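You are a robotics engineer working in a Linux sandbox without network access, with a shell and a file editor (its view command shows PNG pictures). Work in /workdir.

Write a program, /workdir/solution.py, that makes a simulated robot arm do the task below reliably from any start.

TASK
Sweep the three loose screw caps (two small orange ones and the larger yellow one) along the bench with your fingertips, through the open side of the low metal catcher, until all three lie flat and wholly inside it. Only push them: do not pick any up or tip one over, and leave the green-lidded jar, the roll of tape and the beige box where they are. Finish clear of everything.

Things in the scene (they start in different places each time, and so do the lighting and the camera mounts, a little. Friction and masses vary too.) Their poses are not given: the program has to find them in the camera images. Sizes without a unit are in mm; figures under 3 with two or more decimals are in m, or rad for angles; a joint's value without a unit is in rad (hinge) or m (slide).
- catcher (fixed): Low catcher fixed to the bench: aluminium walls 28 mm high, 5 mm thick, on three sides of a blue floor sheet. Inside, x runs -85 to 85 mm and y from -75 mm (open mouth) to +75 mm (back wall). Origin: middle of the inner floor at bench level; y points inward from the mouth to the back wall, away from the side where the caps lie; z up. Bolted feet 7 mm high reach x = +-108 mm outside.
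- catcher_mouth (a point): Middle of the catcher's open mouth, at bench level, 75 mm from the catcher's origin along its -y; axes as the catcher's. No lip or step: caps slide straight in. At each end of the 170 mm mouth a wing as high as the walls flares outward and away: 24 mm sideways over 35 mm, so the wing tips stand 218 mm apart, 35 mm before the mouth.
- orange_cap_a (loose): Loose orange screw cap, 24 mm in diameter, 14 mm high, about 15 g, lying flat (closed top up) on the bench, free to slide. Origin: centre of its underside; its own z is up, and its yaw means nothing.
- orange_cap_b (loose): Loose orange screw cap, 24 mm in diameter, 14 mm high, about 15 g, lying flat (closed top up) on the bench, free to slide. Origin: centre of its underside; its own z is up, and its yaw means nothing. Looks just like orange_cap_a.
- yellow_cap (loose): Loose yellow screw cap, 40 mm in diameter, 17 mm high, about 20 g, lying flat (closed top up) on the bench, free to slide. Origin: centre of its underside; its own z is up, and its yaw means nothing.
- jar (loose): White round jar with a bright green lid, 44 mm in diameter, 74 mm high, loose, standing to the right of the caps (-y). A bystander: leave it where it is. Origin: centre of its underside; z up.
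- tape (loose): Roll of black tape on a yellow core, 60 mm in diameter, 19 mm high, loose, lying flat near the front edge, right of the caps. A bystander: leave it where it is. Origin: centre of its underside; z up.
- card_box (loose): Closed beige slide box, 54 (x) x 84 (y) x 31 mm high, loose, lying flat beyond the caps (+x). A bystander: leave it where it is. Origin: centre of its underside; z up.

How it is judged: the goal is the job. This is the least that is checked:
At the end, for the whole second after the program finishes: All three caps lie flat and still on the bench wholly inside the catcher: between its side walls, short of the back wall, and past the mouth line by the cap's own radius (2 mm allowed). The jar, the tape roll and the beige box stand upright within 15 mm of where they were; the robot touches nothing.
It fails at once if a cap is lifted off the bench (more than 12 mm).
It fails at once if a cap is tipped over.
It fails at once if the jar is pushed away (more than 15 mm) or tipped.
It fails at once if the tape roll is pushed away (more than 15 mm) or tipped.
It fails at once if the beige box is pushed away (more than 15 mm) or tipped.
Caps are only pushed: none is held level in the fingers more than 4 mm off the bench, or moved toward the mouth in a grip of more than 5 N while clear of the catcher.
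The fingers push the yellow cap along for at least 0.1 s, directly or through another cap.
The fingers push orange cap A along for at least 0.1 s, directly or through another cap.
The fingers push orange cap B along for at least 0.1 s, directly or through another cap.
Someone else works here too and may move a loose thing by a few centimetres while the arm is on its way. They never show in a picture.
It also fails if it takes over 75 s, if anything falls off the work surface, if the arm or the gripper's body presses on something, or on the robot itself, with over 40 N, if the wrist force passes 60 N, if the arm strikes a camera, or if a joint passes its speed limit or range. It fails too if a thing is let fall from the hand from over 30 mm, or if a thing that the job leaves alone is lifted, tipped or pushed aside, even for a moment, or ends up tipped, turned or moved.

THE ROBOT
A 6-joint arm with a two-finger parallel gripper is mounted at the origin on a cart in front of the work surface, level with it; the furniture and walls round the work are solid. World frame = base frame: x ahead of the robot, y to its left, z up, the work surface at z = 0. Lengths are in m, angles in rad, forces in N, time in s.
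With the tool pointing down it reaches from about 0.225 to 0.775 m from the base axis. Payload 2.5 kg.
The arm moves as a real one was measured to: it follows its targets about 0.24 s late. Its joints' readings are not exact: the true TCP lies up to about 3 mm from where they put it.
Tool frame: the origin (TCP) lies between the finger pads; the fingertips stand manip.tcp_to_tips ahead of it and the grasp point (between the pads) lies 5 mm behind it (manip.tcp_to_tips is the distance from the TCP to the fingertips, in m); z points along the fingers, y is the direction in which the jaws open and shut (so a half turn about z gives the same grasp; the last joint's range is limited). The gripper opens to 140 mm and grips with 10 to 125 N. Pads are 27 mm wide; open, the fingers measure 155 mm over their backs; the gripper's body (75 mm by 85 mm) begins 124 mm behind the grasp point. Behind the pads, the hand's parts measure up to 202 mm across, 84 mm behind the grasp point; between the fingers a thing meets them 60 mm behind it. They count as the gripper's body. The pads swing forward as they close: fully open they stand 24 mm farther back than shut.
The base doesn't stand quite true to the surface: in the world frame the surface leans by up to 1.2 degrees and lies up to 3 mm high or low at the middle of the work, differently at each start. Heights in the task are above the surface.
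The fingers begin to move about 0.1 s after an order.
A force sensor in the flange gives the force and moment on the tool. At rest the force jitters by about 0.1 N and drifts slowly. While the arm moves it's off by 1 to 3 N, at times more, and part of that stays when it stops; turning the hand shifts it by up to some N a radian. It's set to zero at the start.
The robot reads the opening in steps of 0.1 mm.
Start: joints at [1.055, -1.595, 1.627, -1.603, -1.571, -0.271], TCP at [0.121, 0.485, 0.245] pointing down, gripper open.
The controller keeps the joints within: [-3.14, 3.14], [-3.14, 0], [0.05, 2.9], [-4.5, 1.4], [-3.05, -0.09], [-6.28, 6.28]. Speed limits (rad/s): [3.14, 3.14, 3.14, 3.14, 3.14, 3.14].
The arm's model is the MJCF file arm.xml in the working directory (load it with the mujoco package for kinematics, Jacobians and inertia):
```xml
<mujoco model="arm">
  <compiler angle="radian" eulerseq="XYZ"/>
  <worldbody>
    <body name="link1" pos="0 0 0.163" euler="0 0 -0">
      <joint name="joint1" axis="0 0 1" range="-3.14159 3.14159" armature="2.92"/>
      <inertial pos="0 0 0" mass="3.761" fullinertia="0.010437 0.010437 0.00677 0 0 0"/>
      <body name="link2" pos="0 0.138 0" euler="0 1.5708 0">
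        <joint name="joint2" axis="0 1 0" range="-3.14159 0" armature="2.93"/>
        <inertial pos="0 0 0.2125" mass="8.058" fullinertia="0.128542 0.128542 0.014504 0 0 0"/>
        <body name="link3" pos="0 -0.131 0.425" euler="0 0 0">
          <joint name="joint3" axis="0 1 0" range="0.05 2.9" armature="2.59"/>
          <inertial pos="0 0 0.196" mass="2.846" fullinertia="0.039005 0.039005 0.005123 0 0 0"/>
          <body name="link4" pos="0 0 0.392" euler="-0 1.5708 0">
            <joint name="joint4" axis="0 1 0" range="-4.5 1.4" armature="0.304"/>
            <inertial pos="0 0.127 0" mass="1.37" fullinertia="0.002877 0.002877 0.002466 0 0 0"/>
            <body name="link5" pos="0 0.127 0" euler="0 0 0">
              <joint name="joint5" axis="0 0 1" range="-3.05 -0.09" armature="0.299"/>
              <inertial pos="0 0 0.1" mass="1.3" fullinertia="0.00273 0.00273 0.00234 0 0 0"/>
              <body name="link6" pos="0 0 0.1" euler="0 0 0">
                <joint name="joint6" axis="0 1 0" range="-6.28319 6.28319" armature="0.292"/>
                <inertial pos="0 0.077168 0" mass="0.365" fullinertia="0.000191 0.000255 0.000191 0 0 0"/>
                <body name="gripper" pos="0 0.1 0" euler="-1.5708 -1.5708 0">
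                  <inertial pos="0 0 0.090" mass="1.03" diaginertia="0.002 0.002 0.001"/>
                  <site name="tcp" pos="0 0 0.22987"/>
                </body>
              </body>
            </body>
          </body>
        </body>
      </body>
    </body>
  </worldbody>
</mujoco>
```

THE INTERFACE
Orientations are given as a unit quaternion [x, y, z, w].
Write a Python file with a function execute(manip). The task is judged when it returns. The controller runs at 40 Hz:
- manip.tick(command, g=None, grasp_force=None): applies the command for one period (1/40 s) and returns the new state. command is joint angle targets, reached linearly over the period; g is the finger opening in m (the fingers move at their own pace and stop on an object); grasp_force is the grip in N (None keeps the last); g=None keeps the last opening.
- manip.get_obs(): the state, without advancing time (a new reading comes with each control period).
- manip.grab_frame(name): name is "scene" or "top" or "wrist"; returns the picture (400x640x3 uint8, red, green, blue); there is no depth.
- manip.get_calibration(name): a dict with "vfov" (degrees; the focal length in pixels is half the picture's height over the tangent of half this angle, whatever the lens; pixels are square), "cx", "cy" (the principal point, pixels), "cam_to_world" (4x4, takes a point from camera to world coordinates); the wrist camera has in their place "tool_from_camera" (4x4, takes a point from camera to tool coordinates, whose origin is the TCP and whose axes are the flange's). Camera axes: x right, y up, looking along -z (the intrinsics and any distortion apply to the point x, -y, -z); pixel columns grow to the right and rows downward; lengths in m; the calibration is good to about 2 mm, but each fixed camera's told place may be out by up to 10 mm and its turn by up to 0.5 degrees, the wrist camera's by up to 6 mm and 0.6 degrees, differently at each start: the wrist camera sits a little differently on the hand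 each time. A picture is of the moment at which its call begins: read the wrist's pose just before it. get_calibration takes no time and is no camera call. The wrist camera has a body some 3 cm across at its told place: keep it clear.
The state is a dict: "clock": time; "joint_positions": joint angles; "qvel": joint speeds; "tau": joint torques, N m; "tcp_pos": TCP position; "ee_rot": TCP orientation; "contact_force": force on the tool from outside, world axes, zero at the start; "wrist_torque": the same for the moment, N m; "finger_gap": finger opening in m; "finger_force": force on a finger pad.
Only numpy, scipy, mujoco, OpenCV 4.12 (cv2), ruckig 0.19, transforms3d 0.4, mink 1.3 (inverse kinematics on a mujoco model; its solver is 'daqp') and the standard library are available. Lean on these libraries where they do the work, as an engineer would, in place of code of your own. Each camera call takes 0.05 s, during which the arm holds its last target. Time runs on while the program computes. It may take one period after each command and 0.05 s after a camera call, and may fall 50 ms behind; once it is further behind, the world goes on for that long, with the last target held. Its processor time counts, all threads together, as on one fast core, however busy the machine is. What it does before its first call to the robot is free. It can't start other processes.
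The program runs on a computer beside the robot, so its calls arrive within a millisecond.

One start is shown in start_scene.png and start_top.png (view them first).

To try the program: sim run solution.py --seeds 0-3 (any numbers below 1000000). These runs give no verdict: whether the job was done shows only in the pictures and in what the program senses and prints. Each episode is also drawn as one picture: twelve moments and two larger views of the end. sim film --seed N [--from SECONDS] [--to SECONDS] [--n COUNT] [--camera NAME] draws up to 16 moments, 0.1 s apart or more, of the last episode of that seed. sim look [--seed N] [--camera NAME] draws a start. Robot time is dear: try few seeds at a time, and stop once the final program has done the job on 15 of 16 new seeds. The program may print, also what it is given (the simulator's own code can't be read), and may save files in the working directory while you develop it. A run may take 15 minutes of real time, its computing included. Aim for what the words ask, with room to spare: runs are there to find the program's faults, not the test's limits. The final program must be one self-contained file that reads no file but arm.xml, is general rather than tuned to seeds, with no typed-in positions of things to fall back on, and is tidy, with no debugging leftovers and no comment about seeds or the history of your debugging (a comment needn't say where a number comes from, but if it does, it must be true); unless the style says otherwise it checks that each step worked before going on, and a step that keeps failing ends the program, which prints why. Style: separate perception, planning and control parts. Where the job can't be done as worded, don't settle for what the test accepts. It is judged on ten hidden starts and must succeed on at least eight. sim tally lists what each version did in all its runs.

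View /workdir/start_scene.png

View /workdir/start_top.png

```bash
cd /workdir; ls -la; sim --help; nproc; python -V
```

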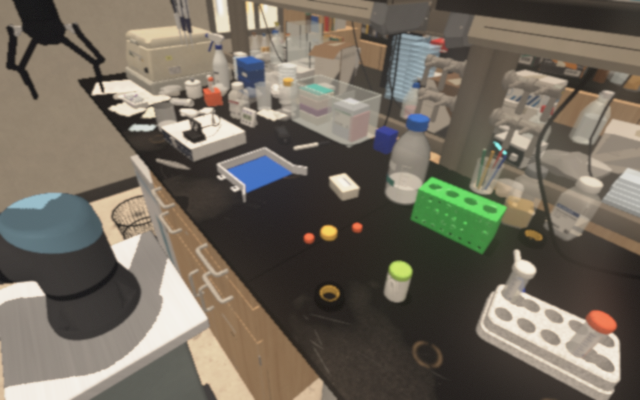

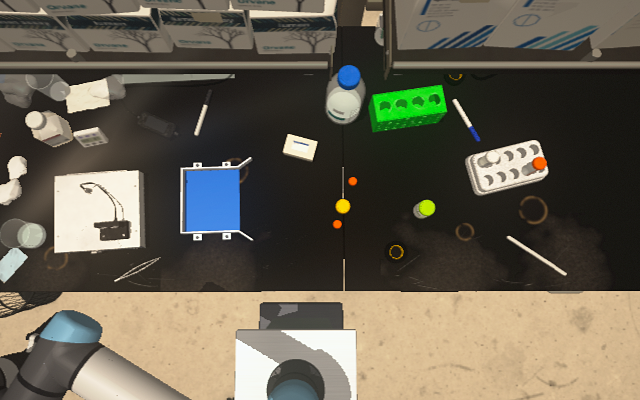

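```text
total 680
drwxr-xr-x  3 agent agent   4096 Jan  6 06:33 .
drwxr-xr-x 23 root  root    4096 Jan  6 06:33 ..
-rw-r--r--  1 agent agent   1910 Jan  1  1970 arm.xml
drwxr-xr-x  2 agent agent   4096 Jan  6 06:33 pics
-rw-r--r--  1 agent agent 324475 Jan  1  1970 start_scene.png
-rw-r--r--  1 agent agent 349464 Jan  1  1970 start_top.png
usage: sim [-h] {run,look,film,tally} ...

positional arguments:
  {run,look,film,tally}

options:
  -h, --help            show this help message and exit
4
Python 3.13.15
```

```bash
cd /workdir; for c in run look film tally; do sim $c --help; done; ls pics
cat > probe.py <<'E'
import numpy as np, cv2, pickle, time, os
def execute(m):
    d={}
    for n in ("scene","top","wrist"):
        d[n]=(m.get_calibration(n),m.grab_frame(n))
        print(n,d[n][0])
    o=m.get_obs();print(o,m.tcp_to_tips,[a for a in dir(m) if a[0]!='_'])
    d['obs']=o
    pickle.dump(d,open('probe_%d.pkl'%(time.time_ns()),'wb'))
E
sim run probe.py --seeds 0-3; ls . pics
```

```text
usage: sim run [-h] [--seeds SEEDS] [--film] program

positional arguments:
  program

options:
  -h, --help     show this help message and exit
  --seeds SEEDS
  --film
usage: sim look [-h] [--seed SEED] [--camera CAMERA]

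options:
  -h, --help       show this help message and exit
  --seed SEED
  --camera CAMERA
usage: sim film [-h] [--seed SEED] [--from START] [--to STOP] [--n N]
                [--camera CAMERA]

options:
  -h, --help       show this help message and exit
  --seed SEED
  --from START
  --to STOP
  --n N
  --camera CAMERA
usage: sim tally [-h] [program]

positional arguments:
  program

options:
  -h, --help  show this help message and exit
seed 0: ran (1.45 s)
  peaks (forces smoothed over 0.04 s; joint_speed as a share of its limit): {'wrist_N': 0.03, 'joint_speed': 0.0}
  printed:
    scene {'vfov': 61.63282349120046, 'cx': 313.17340322890817, 'cy': 197.5283529329544, 'cam_to_world': array([[ 0.76554841,  0.40031934, -0.50366661,  0.05486293],
           [-0.64227922,  0.42978275, -0.63463706, -0.59106364],
           [-0.03759027,  0.80933999,  0.58613629,  0.52993771],
           [ 0.        ,  0.        ,  0.        ,  1.        ]])}
    top {'vfov': 44.05961281043354, 'cx': 310.0996211939865, 'cy': 201.61389653861116, 'cam_to_world': array([[-2.09867216e-04,  9.90694764e-01, -1.36102315e-01,
             3.24728525e-01],
           [-9.99956099e-01, -1.48289392e-03, -9.25213686e-03,
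            -4.18656926e-02],
           [-9.36786884e-03,  1.36094398e-01,  9.90651583e-01,
             1.34302150e+00],
           [ 0.00000000e+00,  0.00000000e+00,  0.00000000e+00,
             1.00000000e+00]])}
    wrist {'vfov': 57.62129602677282, 'cx': 318.170830017196, 'cy': 189.9155613700537, 'tool_from_camera': array([[ 5.61223154e-04,  9.68947893e-01,  2.47264365e-01,
             8.32336060e-02],
           [ 9.99999698e-01, -6.76745109e-04,  3.82213436e-04,
            -1.03311055e-02],
           [ 5.37679854e-04,  2.47264076e-01, -9.68947980e-01,
            -2.09800240e-01],
           [ 0.00000000e+00,  0.00000000e+00,  0.00000000e+00,
             1.00000000e+00]])}
    {'clock': 0.15, 'joint_positions': array([ 1.054692, -1.5945  ,  1.627212, -1.603488, -1.570812, -0.271272]), 'qvel': array([ 0.00108774, -0.00163493, -0.00242012,  0.0016292 ,  0.00074048,
           -0.00040813]), 'tau': array([ 2.87469014e-02, -2.31275625e+01, -2.36816914e+01, -2.60764181e+00,
           -1.03261786e-02, -6.15617532e-03]), 'tcp_pos': array([0.12118024, 0.48509271, 0.24519176]), 'ee_rot': array([ 7.88160407e-01,  6.15469879e-01, -6.40182172e-06,  1.11231140e-05]), 'contact_force': array([-0.02920093,  0.13062923, -0.10893724]), 'wrist_torque': array([ 0.00993694, -0.0040818 , -0.00351066]), 'finger_force': 0.0, 'finger_gap': 0.14007} 0.014 ['Unreachable', 'get_calibration', 'get_obs', 'grab_frame', 'tcp_to_tips', 'tick']
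seed 1: ran (1.45 s)
  peaks (forces smoothed over 0.04 s; joint_speed as a share of its limit): {'wrist_N': 0.03, 'joint_speed': 0.0}
  printed:
    scene {'vfov': 61.63282349120046, 'cx': 313.17340322890817, 'cy': 197.5283529329544, 'cam_to_world': array([[ 0.76756597,  0.39242268, -0.50680067,  0.08145028],
           [-0.64077608,  0.45034115, -0.62177075, -0.56499262],
           [-0.01576375,  0.80199582,  0.59712161,  0.53929002],
           [ 0.        ,  0.        ,  0.        ,  1.        ]])}
    top {'vfov': 44.05961281043354, 'cx': 310.0996211939865, 'cy': 201.61389653861116, 'cam_to_world': array([[-0.01901028,  0.99520769, -0.09591799,  0.34117903],
           [-0.99981383, -0.01860564,  0.00511136, -0.03463628],
           [ 0.00330225,  0.0959973 ,  0.99537612,  1.33504338],
           [ 0.        ,  0.        ,  0.        ,  1.        ]])}
    wrist {'vfov': 57.62129602677282, 'cx': 318.170830017196, 'cy': 189.9155613700537, 'tool_from_camera': array([[ 5.61223154e-04,  9.68947893e-01,  2.47264365e-01,
             8.32336416e-02],
           [ 9.99999698e-01, -6.76745109e-04,  3.82213436e-04,
            -1.03314808e-02],
           [ 5.37679854e-04,  2.47264076e-01, -9.68947980e-01,
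            -2.09807097e-01],
           [ 0.00000000e+00,  0.00000000e+00,  0.00000000e+00,
             1.00000000e+00]])}
    {'clock': 0.15, 'joint_positions': array([ 1.054692, -1.5945  ,  1.6272  , -1.603488, -1.570824, -0.271296]), 'qvel': array([-1.38293448e-03, -2.00372848e-03,  3.50183491e-05, -2.72286462e-03,
           -1.76784186e-03,  1.47459291e-03]), 'tau': array([-4.88032803e-01, -2.23379460e+01, -2.37154159e+01, -2.64268426e+00,
           -2.06466724e-02,  1.14895801e-02]), 'tcp_pos': array([0.12118571, 0.48509433, 0.24519766]), 'ee_rot': array([7.88153022e-01, 6.15479337e-01, 1.43416798e-06, 1.43780600e-05]), 'contact_force': array([ 0.11857509, -0.0332698 ,  0.01649469]), 'wrist_torque': array([-0.00343371,  0.00357816, -0.00336081]), 'finger_force': 0.0, 'finger_gap': 0.14007} 0.014 ['Unreachable', 'get_calibration', 'get_obs', 'grab_frame', 'tcp_to_tips', 'tick']
seed 2: ran (1.45 s)
  peaks (forces smoothed over 0.04 s; joint_speed as a share of its limit): {'wrist_N': 0.04, 'joint_speed': 0.0}
  printed:
    scene {'vfov': 61.63282349120046, 'cx': 313.17340322890817, 'cy': 197.5283529329544, 'cam_to_world': array([[ 0.77224243,  0.3764949 , -0.51175504,  0.04685385],
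           [-0.63530611,  0.45093309, -0.6269334 , -0.58960177],
           [-0.00526995,  0.80926568,  0.58741918,  0.52811529],
           [ 0.        ,  0.        ,  0.        ,  1.        ]])}
    top {'vfov': 44.05961281043354, 'cx': 310.0996211939865, 'cy': 201.61389653861116, 'cam_to_world': array([[-0.029792  ,  0.98996819, -0.13811376,  0.30406778],
           [-0.9993195 , -0.0325056 , -0.01743334, -0.06447777],
           [-0.02174792,  0.1375004 ,  0.99026293,  1.36446707],
           [ 0.        ,  0.        ,  0.        ,  1.        ]])}
    wrist {'vfov': 57.62129602677282, 'cx': 318.170830017196, 'cy': 189.9155613700537, 'tool_from_camera': array([[ 5.61223154e-04,  9.68947893e-01,  2.47264365e-01,
             8.32251526e-02],
           [ 9.99999698e-01, -6.76745109e-04,  3.82213436e-04,
            -1.03319501e-02],
           [ 5.37679854e-04,  2.47264076e-01, -9.68947980e-01,
            -2.09814931e-01],
           [ 0.00000000e+00,  0.00000000e+00,  0.00000000e+00,
             1.00000000e+00]])}
    {'clock': 0.15, 'joint_positions': array([ 1.054704, -1.594476,  1.6272  , -1.6035  , -1.570812, -0.271296]), 'qvel': array([-0.00177702, -0.00093927,  0.0012884 , -0.00041927,  0.00203461,
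           -0.00016825]), 'tau': array([ 1.22494529e-01, -2.33337864e+01, -2.36644921e+01, -2.60847267e+00,
           -7.90487765e-03, -1.29292710e-02]), 'tcp_pos': array([0.12117937, 0.48510289, 0.2451873 ]), 'ee_rot': array([ 7.88149329e-01,  6.15484066e-01, -6.40188846e-06,  1.11230756e-05]), 'contact_force': array([-0.08095609,  0.04139112,  0.04189329]), 'wrist_torque': array([ 0.00260175,  0.00122738, -0.00591984]), 'finger_force': 0.0, 'finger_gap': 0.14007} 0.014 ['Unreachable', 'get_calibration', 'get_obs', 'grab_frame', 'tcp_to_tips', 'tick']
seed 3: ran (1.45 s)
  peaks (forces smoothed over 0.04 s; joint_speed as a share of its limit): {'wrist_N': 0.02, 'joint_speed': 0.0}
  printed:
    scene {'vfov': 61.63282349120046, 'cx': 313.17340322890817, 'cy': 197.5283529329544, 'cam_to_world': array([[ 0.79560703,  0.32579709, -0.51075015,  0.04897301],
           [-0.60476823,  0.47662107, -0.63803428, -0.57270803],
           [ 0.03556457,  0.81651002,  0.5762348 ,  0.52824497],
           [ 0.        ,  0.        ,  0.        ,  1.        ]])}
    top {'vfov': 44.05961281043354, 'cx': 310.0996211939865, 'cy': 201.61389653861116, 'cam_to_world': array([[-0.01218021,  0.99016688, -0.13935996,  0.29671555],
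           [-0.99989486, -0.01315766, -0.00609461, -0.05352473],
           [-0.00786834,  0.13927107,  0.99022303,  1.35392648],
           [ 0.        ,  0.        ,  0.        ,  1.        ]])}
    wrist {'vfov': 57.62129602677282, 'cx': 318.170830017196, 'cy': 189.9155613700537, 'tool_from_camera': array([[ 5.61223154e-04,  9.68947893e-01,  2.47264365e-01,
             8.32307148e-02],
           [ 9.99999698e-01, -6.76745109e-04,  3.82213436e-04,
            -1.03313792e-02],
           [ 5.37679854e-04,  2.47264076e-01, -9.68947980e-01,
            -2.09804452e-01],
           [ 0.00000000e+00,  0.00000000e+00,  0.00000000e+00,
             1.00000000e+00]])}
    {'clock': 0.15, 'joint_positions': array([ 1.054704, -1.594476,  1.6272  , -1.6035  , -1.5708  , -0.27132 ]), 'qvel': array([-0.0015245 ,  0.00105022,  0.00095595, -0.00065017,  0.00247281,
           -0.00129748]), 'tau': array([ 5.52534562e-01, -2.33698193e+01, -2.36560012e+01, -2.61105809e+00,
            3.23036886e-02,  4.12927087e-03]), 'tcp_pos': array([0.12117593, 0.48510485, 0.2451873 ]), 'ee_rot': array([ 7.88141943e-01,  6.15493524e-01, -8.69253883e-06,  5.57741206e-06]), 'contact_force': array([ 0.05306392, -0.08622192, -0.15980169]), 'wrist_torque': array([-0.00372305, -0.01007829,  0.00309612]), 'finger_force': 0.0, 'finger_gap': 0.14007} 0.014 ['Unreachable', 'get_calibration', 'get_obs', 'grab_frame', 'tcp_to_tips', 'tick']
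4 run
.:
arm.xml
pics
probe.py
probe_1799217290183447496.pkl
probe_1799217290682793908.pkl
probe_1799217290698241650.pkl
probe_1799217291203236633.pkl
start_scene.png
start_top.png

pics:
```

```bash
cd /workdir; mkdir -p dev; mv probe_*.pkl dev/; cat > dev/v.py <<'E'
import pickle,glob,cv2,numpy as np
D=[pickle.load(open(f,'rb')) for f in sorted(glob.glob('dev/probe_*.pkl'))]
for n in ('top','scene','wrist'):
    ims=[d[n][1][...,::-1] for d in D]
    cv2.imwrite(f'dev/{n}.png',np.vstack([np.hstack(ims[:2]),np.hstack(ims[2:])]))
ims=[cv2.resize(d['top'][1][70:300,140:480,::-1],None,fx=2.5,fy=2.5,interpolation=cv2.INTER_CUBIC) for d in D]
cv2.imwrite(f'dev/topz.png',np.vstack([np.hstack(ims[:2]),np.hstack(ims[2:])]))
E
python dev/v.py
```

View /workdir/dev/topz.png

View /workdir/dev/scene.png

View /workdir/dev/wrist.png

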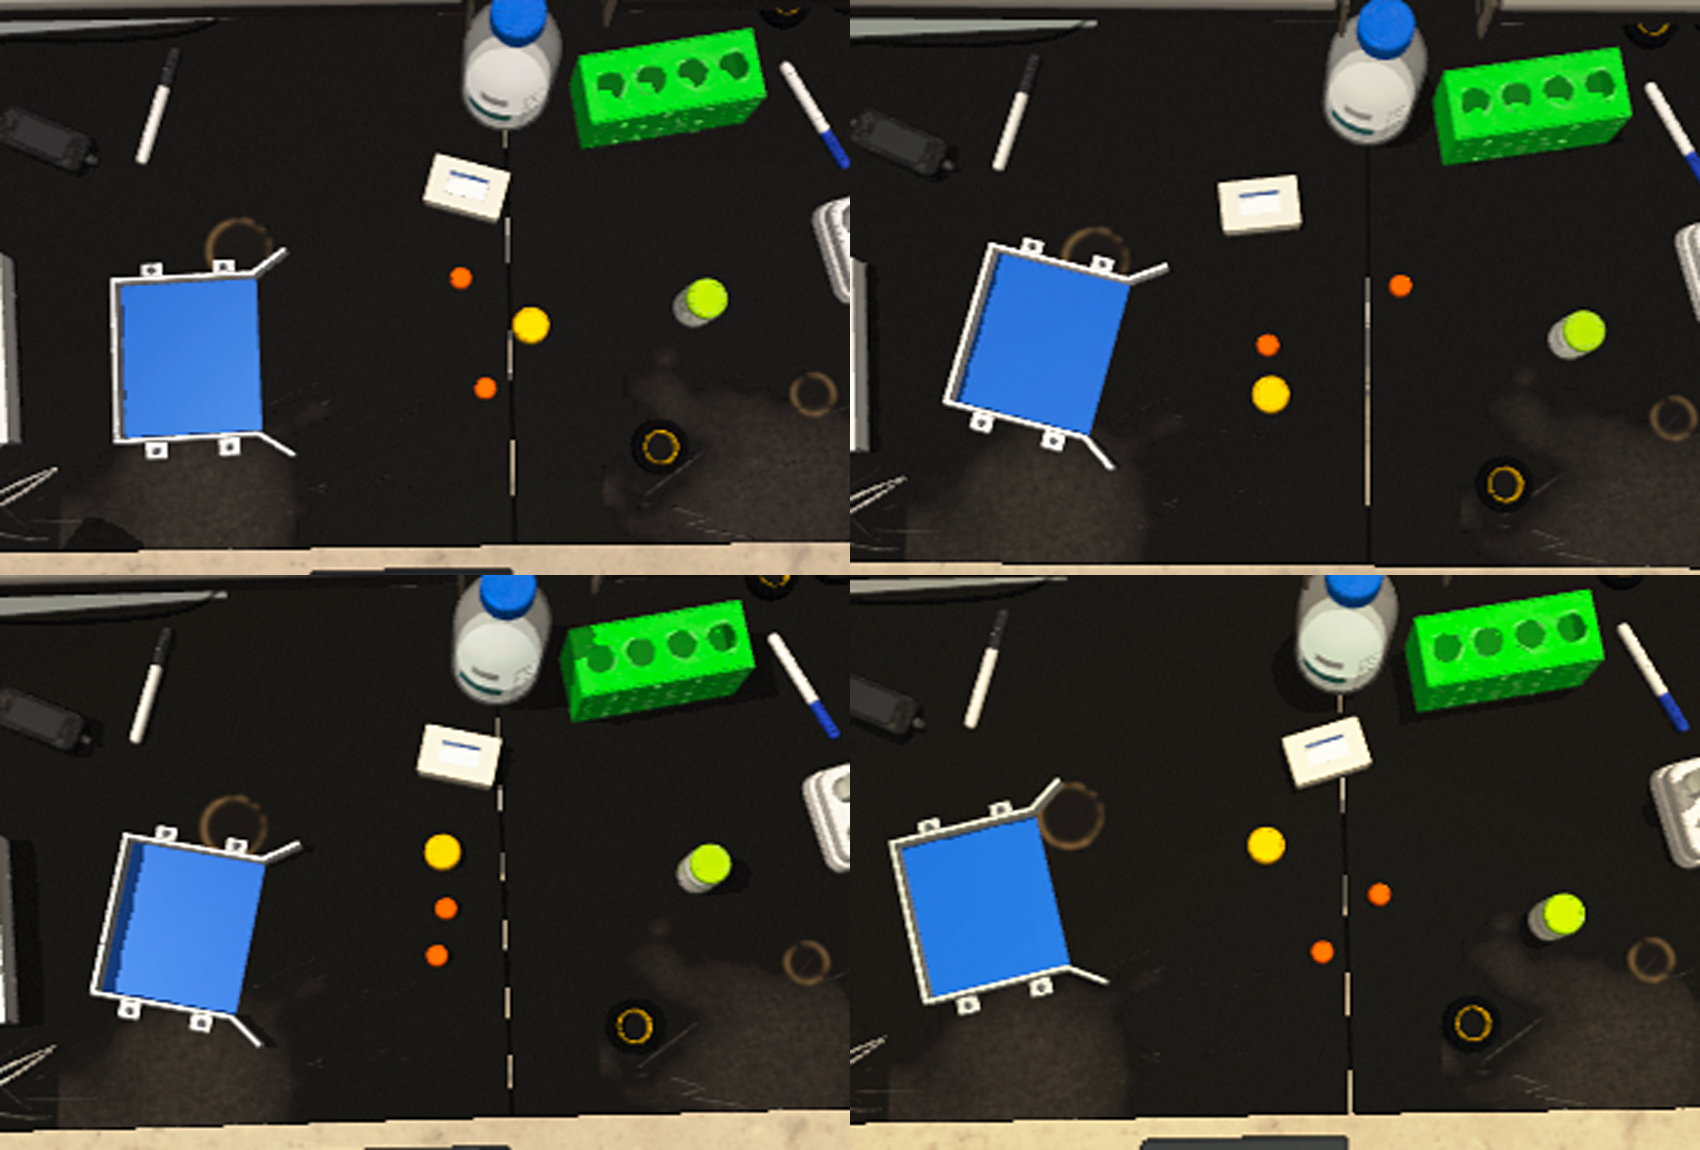

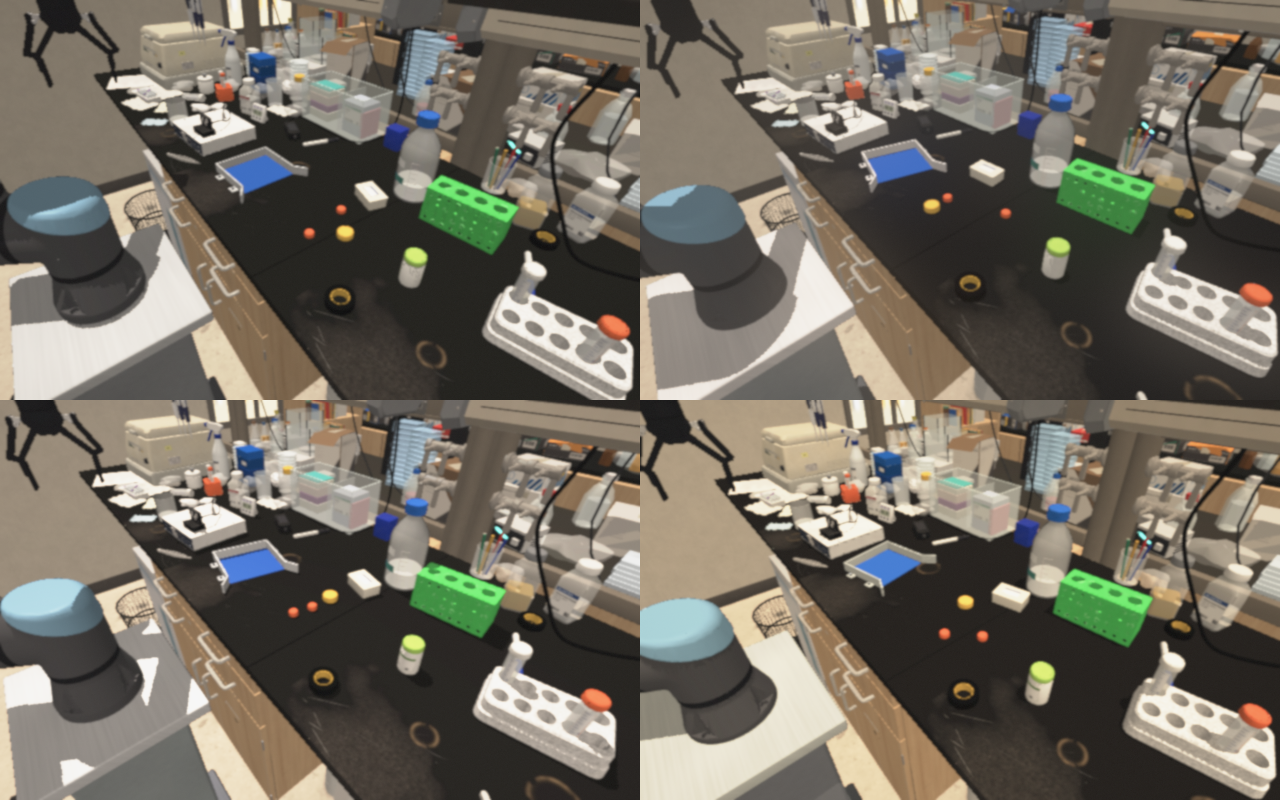

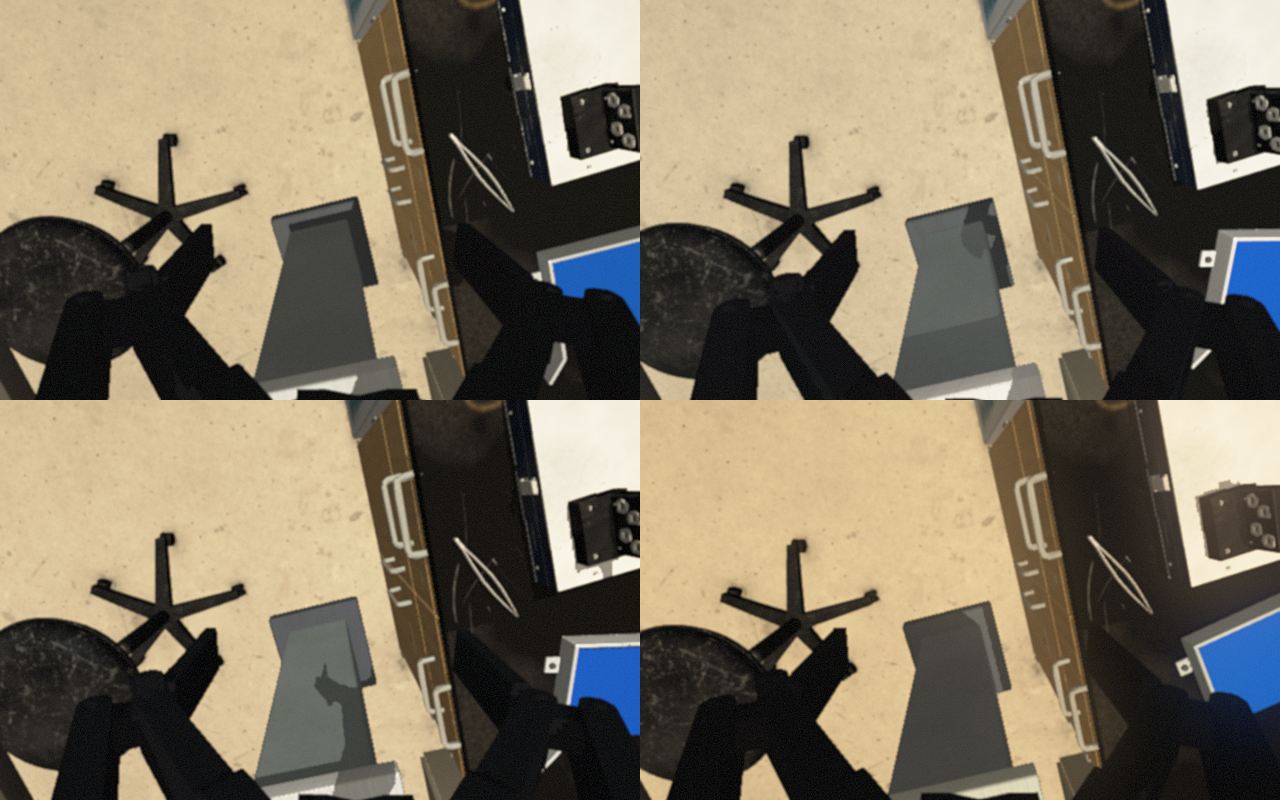

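```bash
cd /workdir; cat > explore.py <<'E'
import numpy as np, cv2, pickle, time, mujoco, mink
from scipy.spatial.transform import Rotation as Rot
def Rz(yaw):
    c,s=np.cos(yaw),np.sin(yaw)
    return np.array([[c,s,0],[s,-c,0],[0,0,-1.]])
def back(cal,T,uv,z):
    f=200/np.tan(np.radians(cal['vfov'])/2)
    uv=np.atleast_2d(uv).astype(float)
    d=np.c_[(uv[:,0]-cal['cx'])/f,-(uv[:,1]-cal['cy'])/f,-np.ones(len(uv))]@T[:3,:3].T
    return T[:3,3]+d*((z-T[2,3])/d[:,2])[:,None]
def execute(m):
    model=mujoco.MjModel.from_xml_path('arm.xml'); cfg=mink.Configuration(model)
    task=mink.FrameTask('tcp','site',1,1)
    o=m.get_obs(); cfg.update(o['joint_positions'])
    log=[];pics=[]
    cur=[np.r_[o['tcp_pos'],np.radians(76)]]
    def step(p,g=None):
        task.set_target(mink.SE3.from_rotation_and_translation(mink.SO3.from_matrix(Rz(p[3])),p[:3]))
        for _ in range(3): cfg.integrate_inplace(mink.solve_ik(cfg,[task],1,'daqp',1e-9,limits=[]),1)
        o=m.tick(cfg.q.copy(),g); log.append((p.copy(),o)); cur[0]=p.copy(); return o
    def move(p,T,g=None,w=0.7):
        a=cur[0];p=np.array(p,float)
        for s in np.linspace(0,1,int(T*40)+1)[1:]: step(a+(p-a)*(10*s**3-15*s**4+6*s**5),g)
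        for _ in range(int(w*40)): step(p)
    def pic(tag,cams=('wrist',)):
        for c in cams:
            o=m.get_obs(); pics.append((tag,c,o,m.grab_frame(c)))
    cal={n:m.get_calibration(n) for n in('top','wrist','scene')}
    pic('start',('top',)); hsv=cv2.cvtColor(pics[0][3],cv2.COLOR_RGB2HSV)
    def big(mask):
        n,l,st,c=cv2.connectedComponentsWithStats(mask); return c[1+np.argmax(st[1:,4])]
    C=back(cal['top'],cal['top']['cam_to_world'],big(cv2.inRange(hsv,(100,150,100),(120,255,255))),0)[0]
    Y=back(cal['top'],cal['top']['cam_to_world'],big(cv2.inRange(hsv,(20,180,180),(30,255,255))),0.01)[0]
    print(C,Y); h=np.pi/2
    def probe():
        f0=np.mean([l[1]['contact_force'][2] for l in log[-8:]]); p=cur[0].copy()
        while p[2]>0:
            p[2]-=0.008/40; o=step(p)
            if o['contact_force'][2]-f0>3: break
        print('touch',o['clock'],o['tcp_pos'],p)
        p[2]=o['tcp_pos'][2]+0.004
        for _ in range(30): step(p)
    move([C[0],C[1]-.06,.15,h],2.2); pic('cat_open',('wrist','top'))
    move([C[0],C[1]-.02,.06,h],1.5,0.014); pic('cat_14',('wrist','top','scene'))
    move([C[0],C[1]-.02,.028,h],.8); probe(); pic('cat_low')
    move(cur[0],.2,0.026);pic('cat_low26')
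    move([C[0],C[1]-.02,.12,h],1,0.014); pic('cat_hi')
    move([C[0],C[1]-.02,.12,h-1.2],1.3); pic('cat_hi')
    move([C[0],C[1]-.02,.12,h+1.2],2); pic('cat_hi')
    move([Y[0],Y[1]-.045,.12,h],2); pic('caps',('wrist','top','scene'))
    move([Y[0],Y[1],.12,h-1.2],1.3); pic('caps')
    move([Y[0],Y[1],.12,h+1.2],2); pic('caps')
    move([Y[0],Y[1]-.045,.06,h],1.5,.026); pic('caps_lo')
    move([Y[0],Y[1]-.045,.028,h],.8); probe(); pic('caps_down')
    p=cur[0].copy(); p[1]+=.1; move(p,2.5); pic('pushed',('wrist','scene'))
    pickle.dump((cal,log,pics),open('dev/explore.pkl','wb'))
E
sim run explore.py --seeds 0
cat > dev/v2.py <<'E'
import pickle,cv2,numpy as np
cal,log,pics=pickle.load(open('dev/explore.pkl','rb'))
for nm,sel in(('w',[p for p in pics if p[1]=='wrist']),('o',[p for p in pics if p[1]!='wrist'])):
    ims=[cv2.putText(p[3][...,::-1].copy(),p[0],(5,20),0,.7,(0,0,255),2) for p in sel]
    while len(ims)%3: ims.append(ims[0]*0)
    cv2.imwrite(f'dev/{nm}.png',np.vstack([np.hstack(ims[i:i+3]) for i in range(0,len(ims),3)]))
E
python dev/v2.py
```

View /workdir/dev/w.png

View /workdir/dev/o.png

```text
seed 0: ran (34.7 s, 0.05 s of it while the program computed)
  peaks (forces smoothed over 0.04 s; joint_speed as a share of its limit): {'wrist_N': 16.65, 'joint_speed': 0.68}
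  printed:
    [0.49427017 0.22566889 0.        ] [ 0.43817157 -0.02307842  0.01      ]
    touch 8.0 [0.49435017 0.20567257 0.02112908] [0.49427017 0.20566889 0.0192     1.57079633]
    touch 29.25 [ 0.43819848 -0.06808862  0.01746704] [ 0.43817157 -0.06807842  0.0156      1.57079633]
seed 0 drawn, picture: /workdir/pics/film_5_0.png
1 run
```

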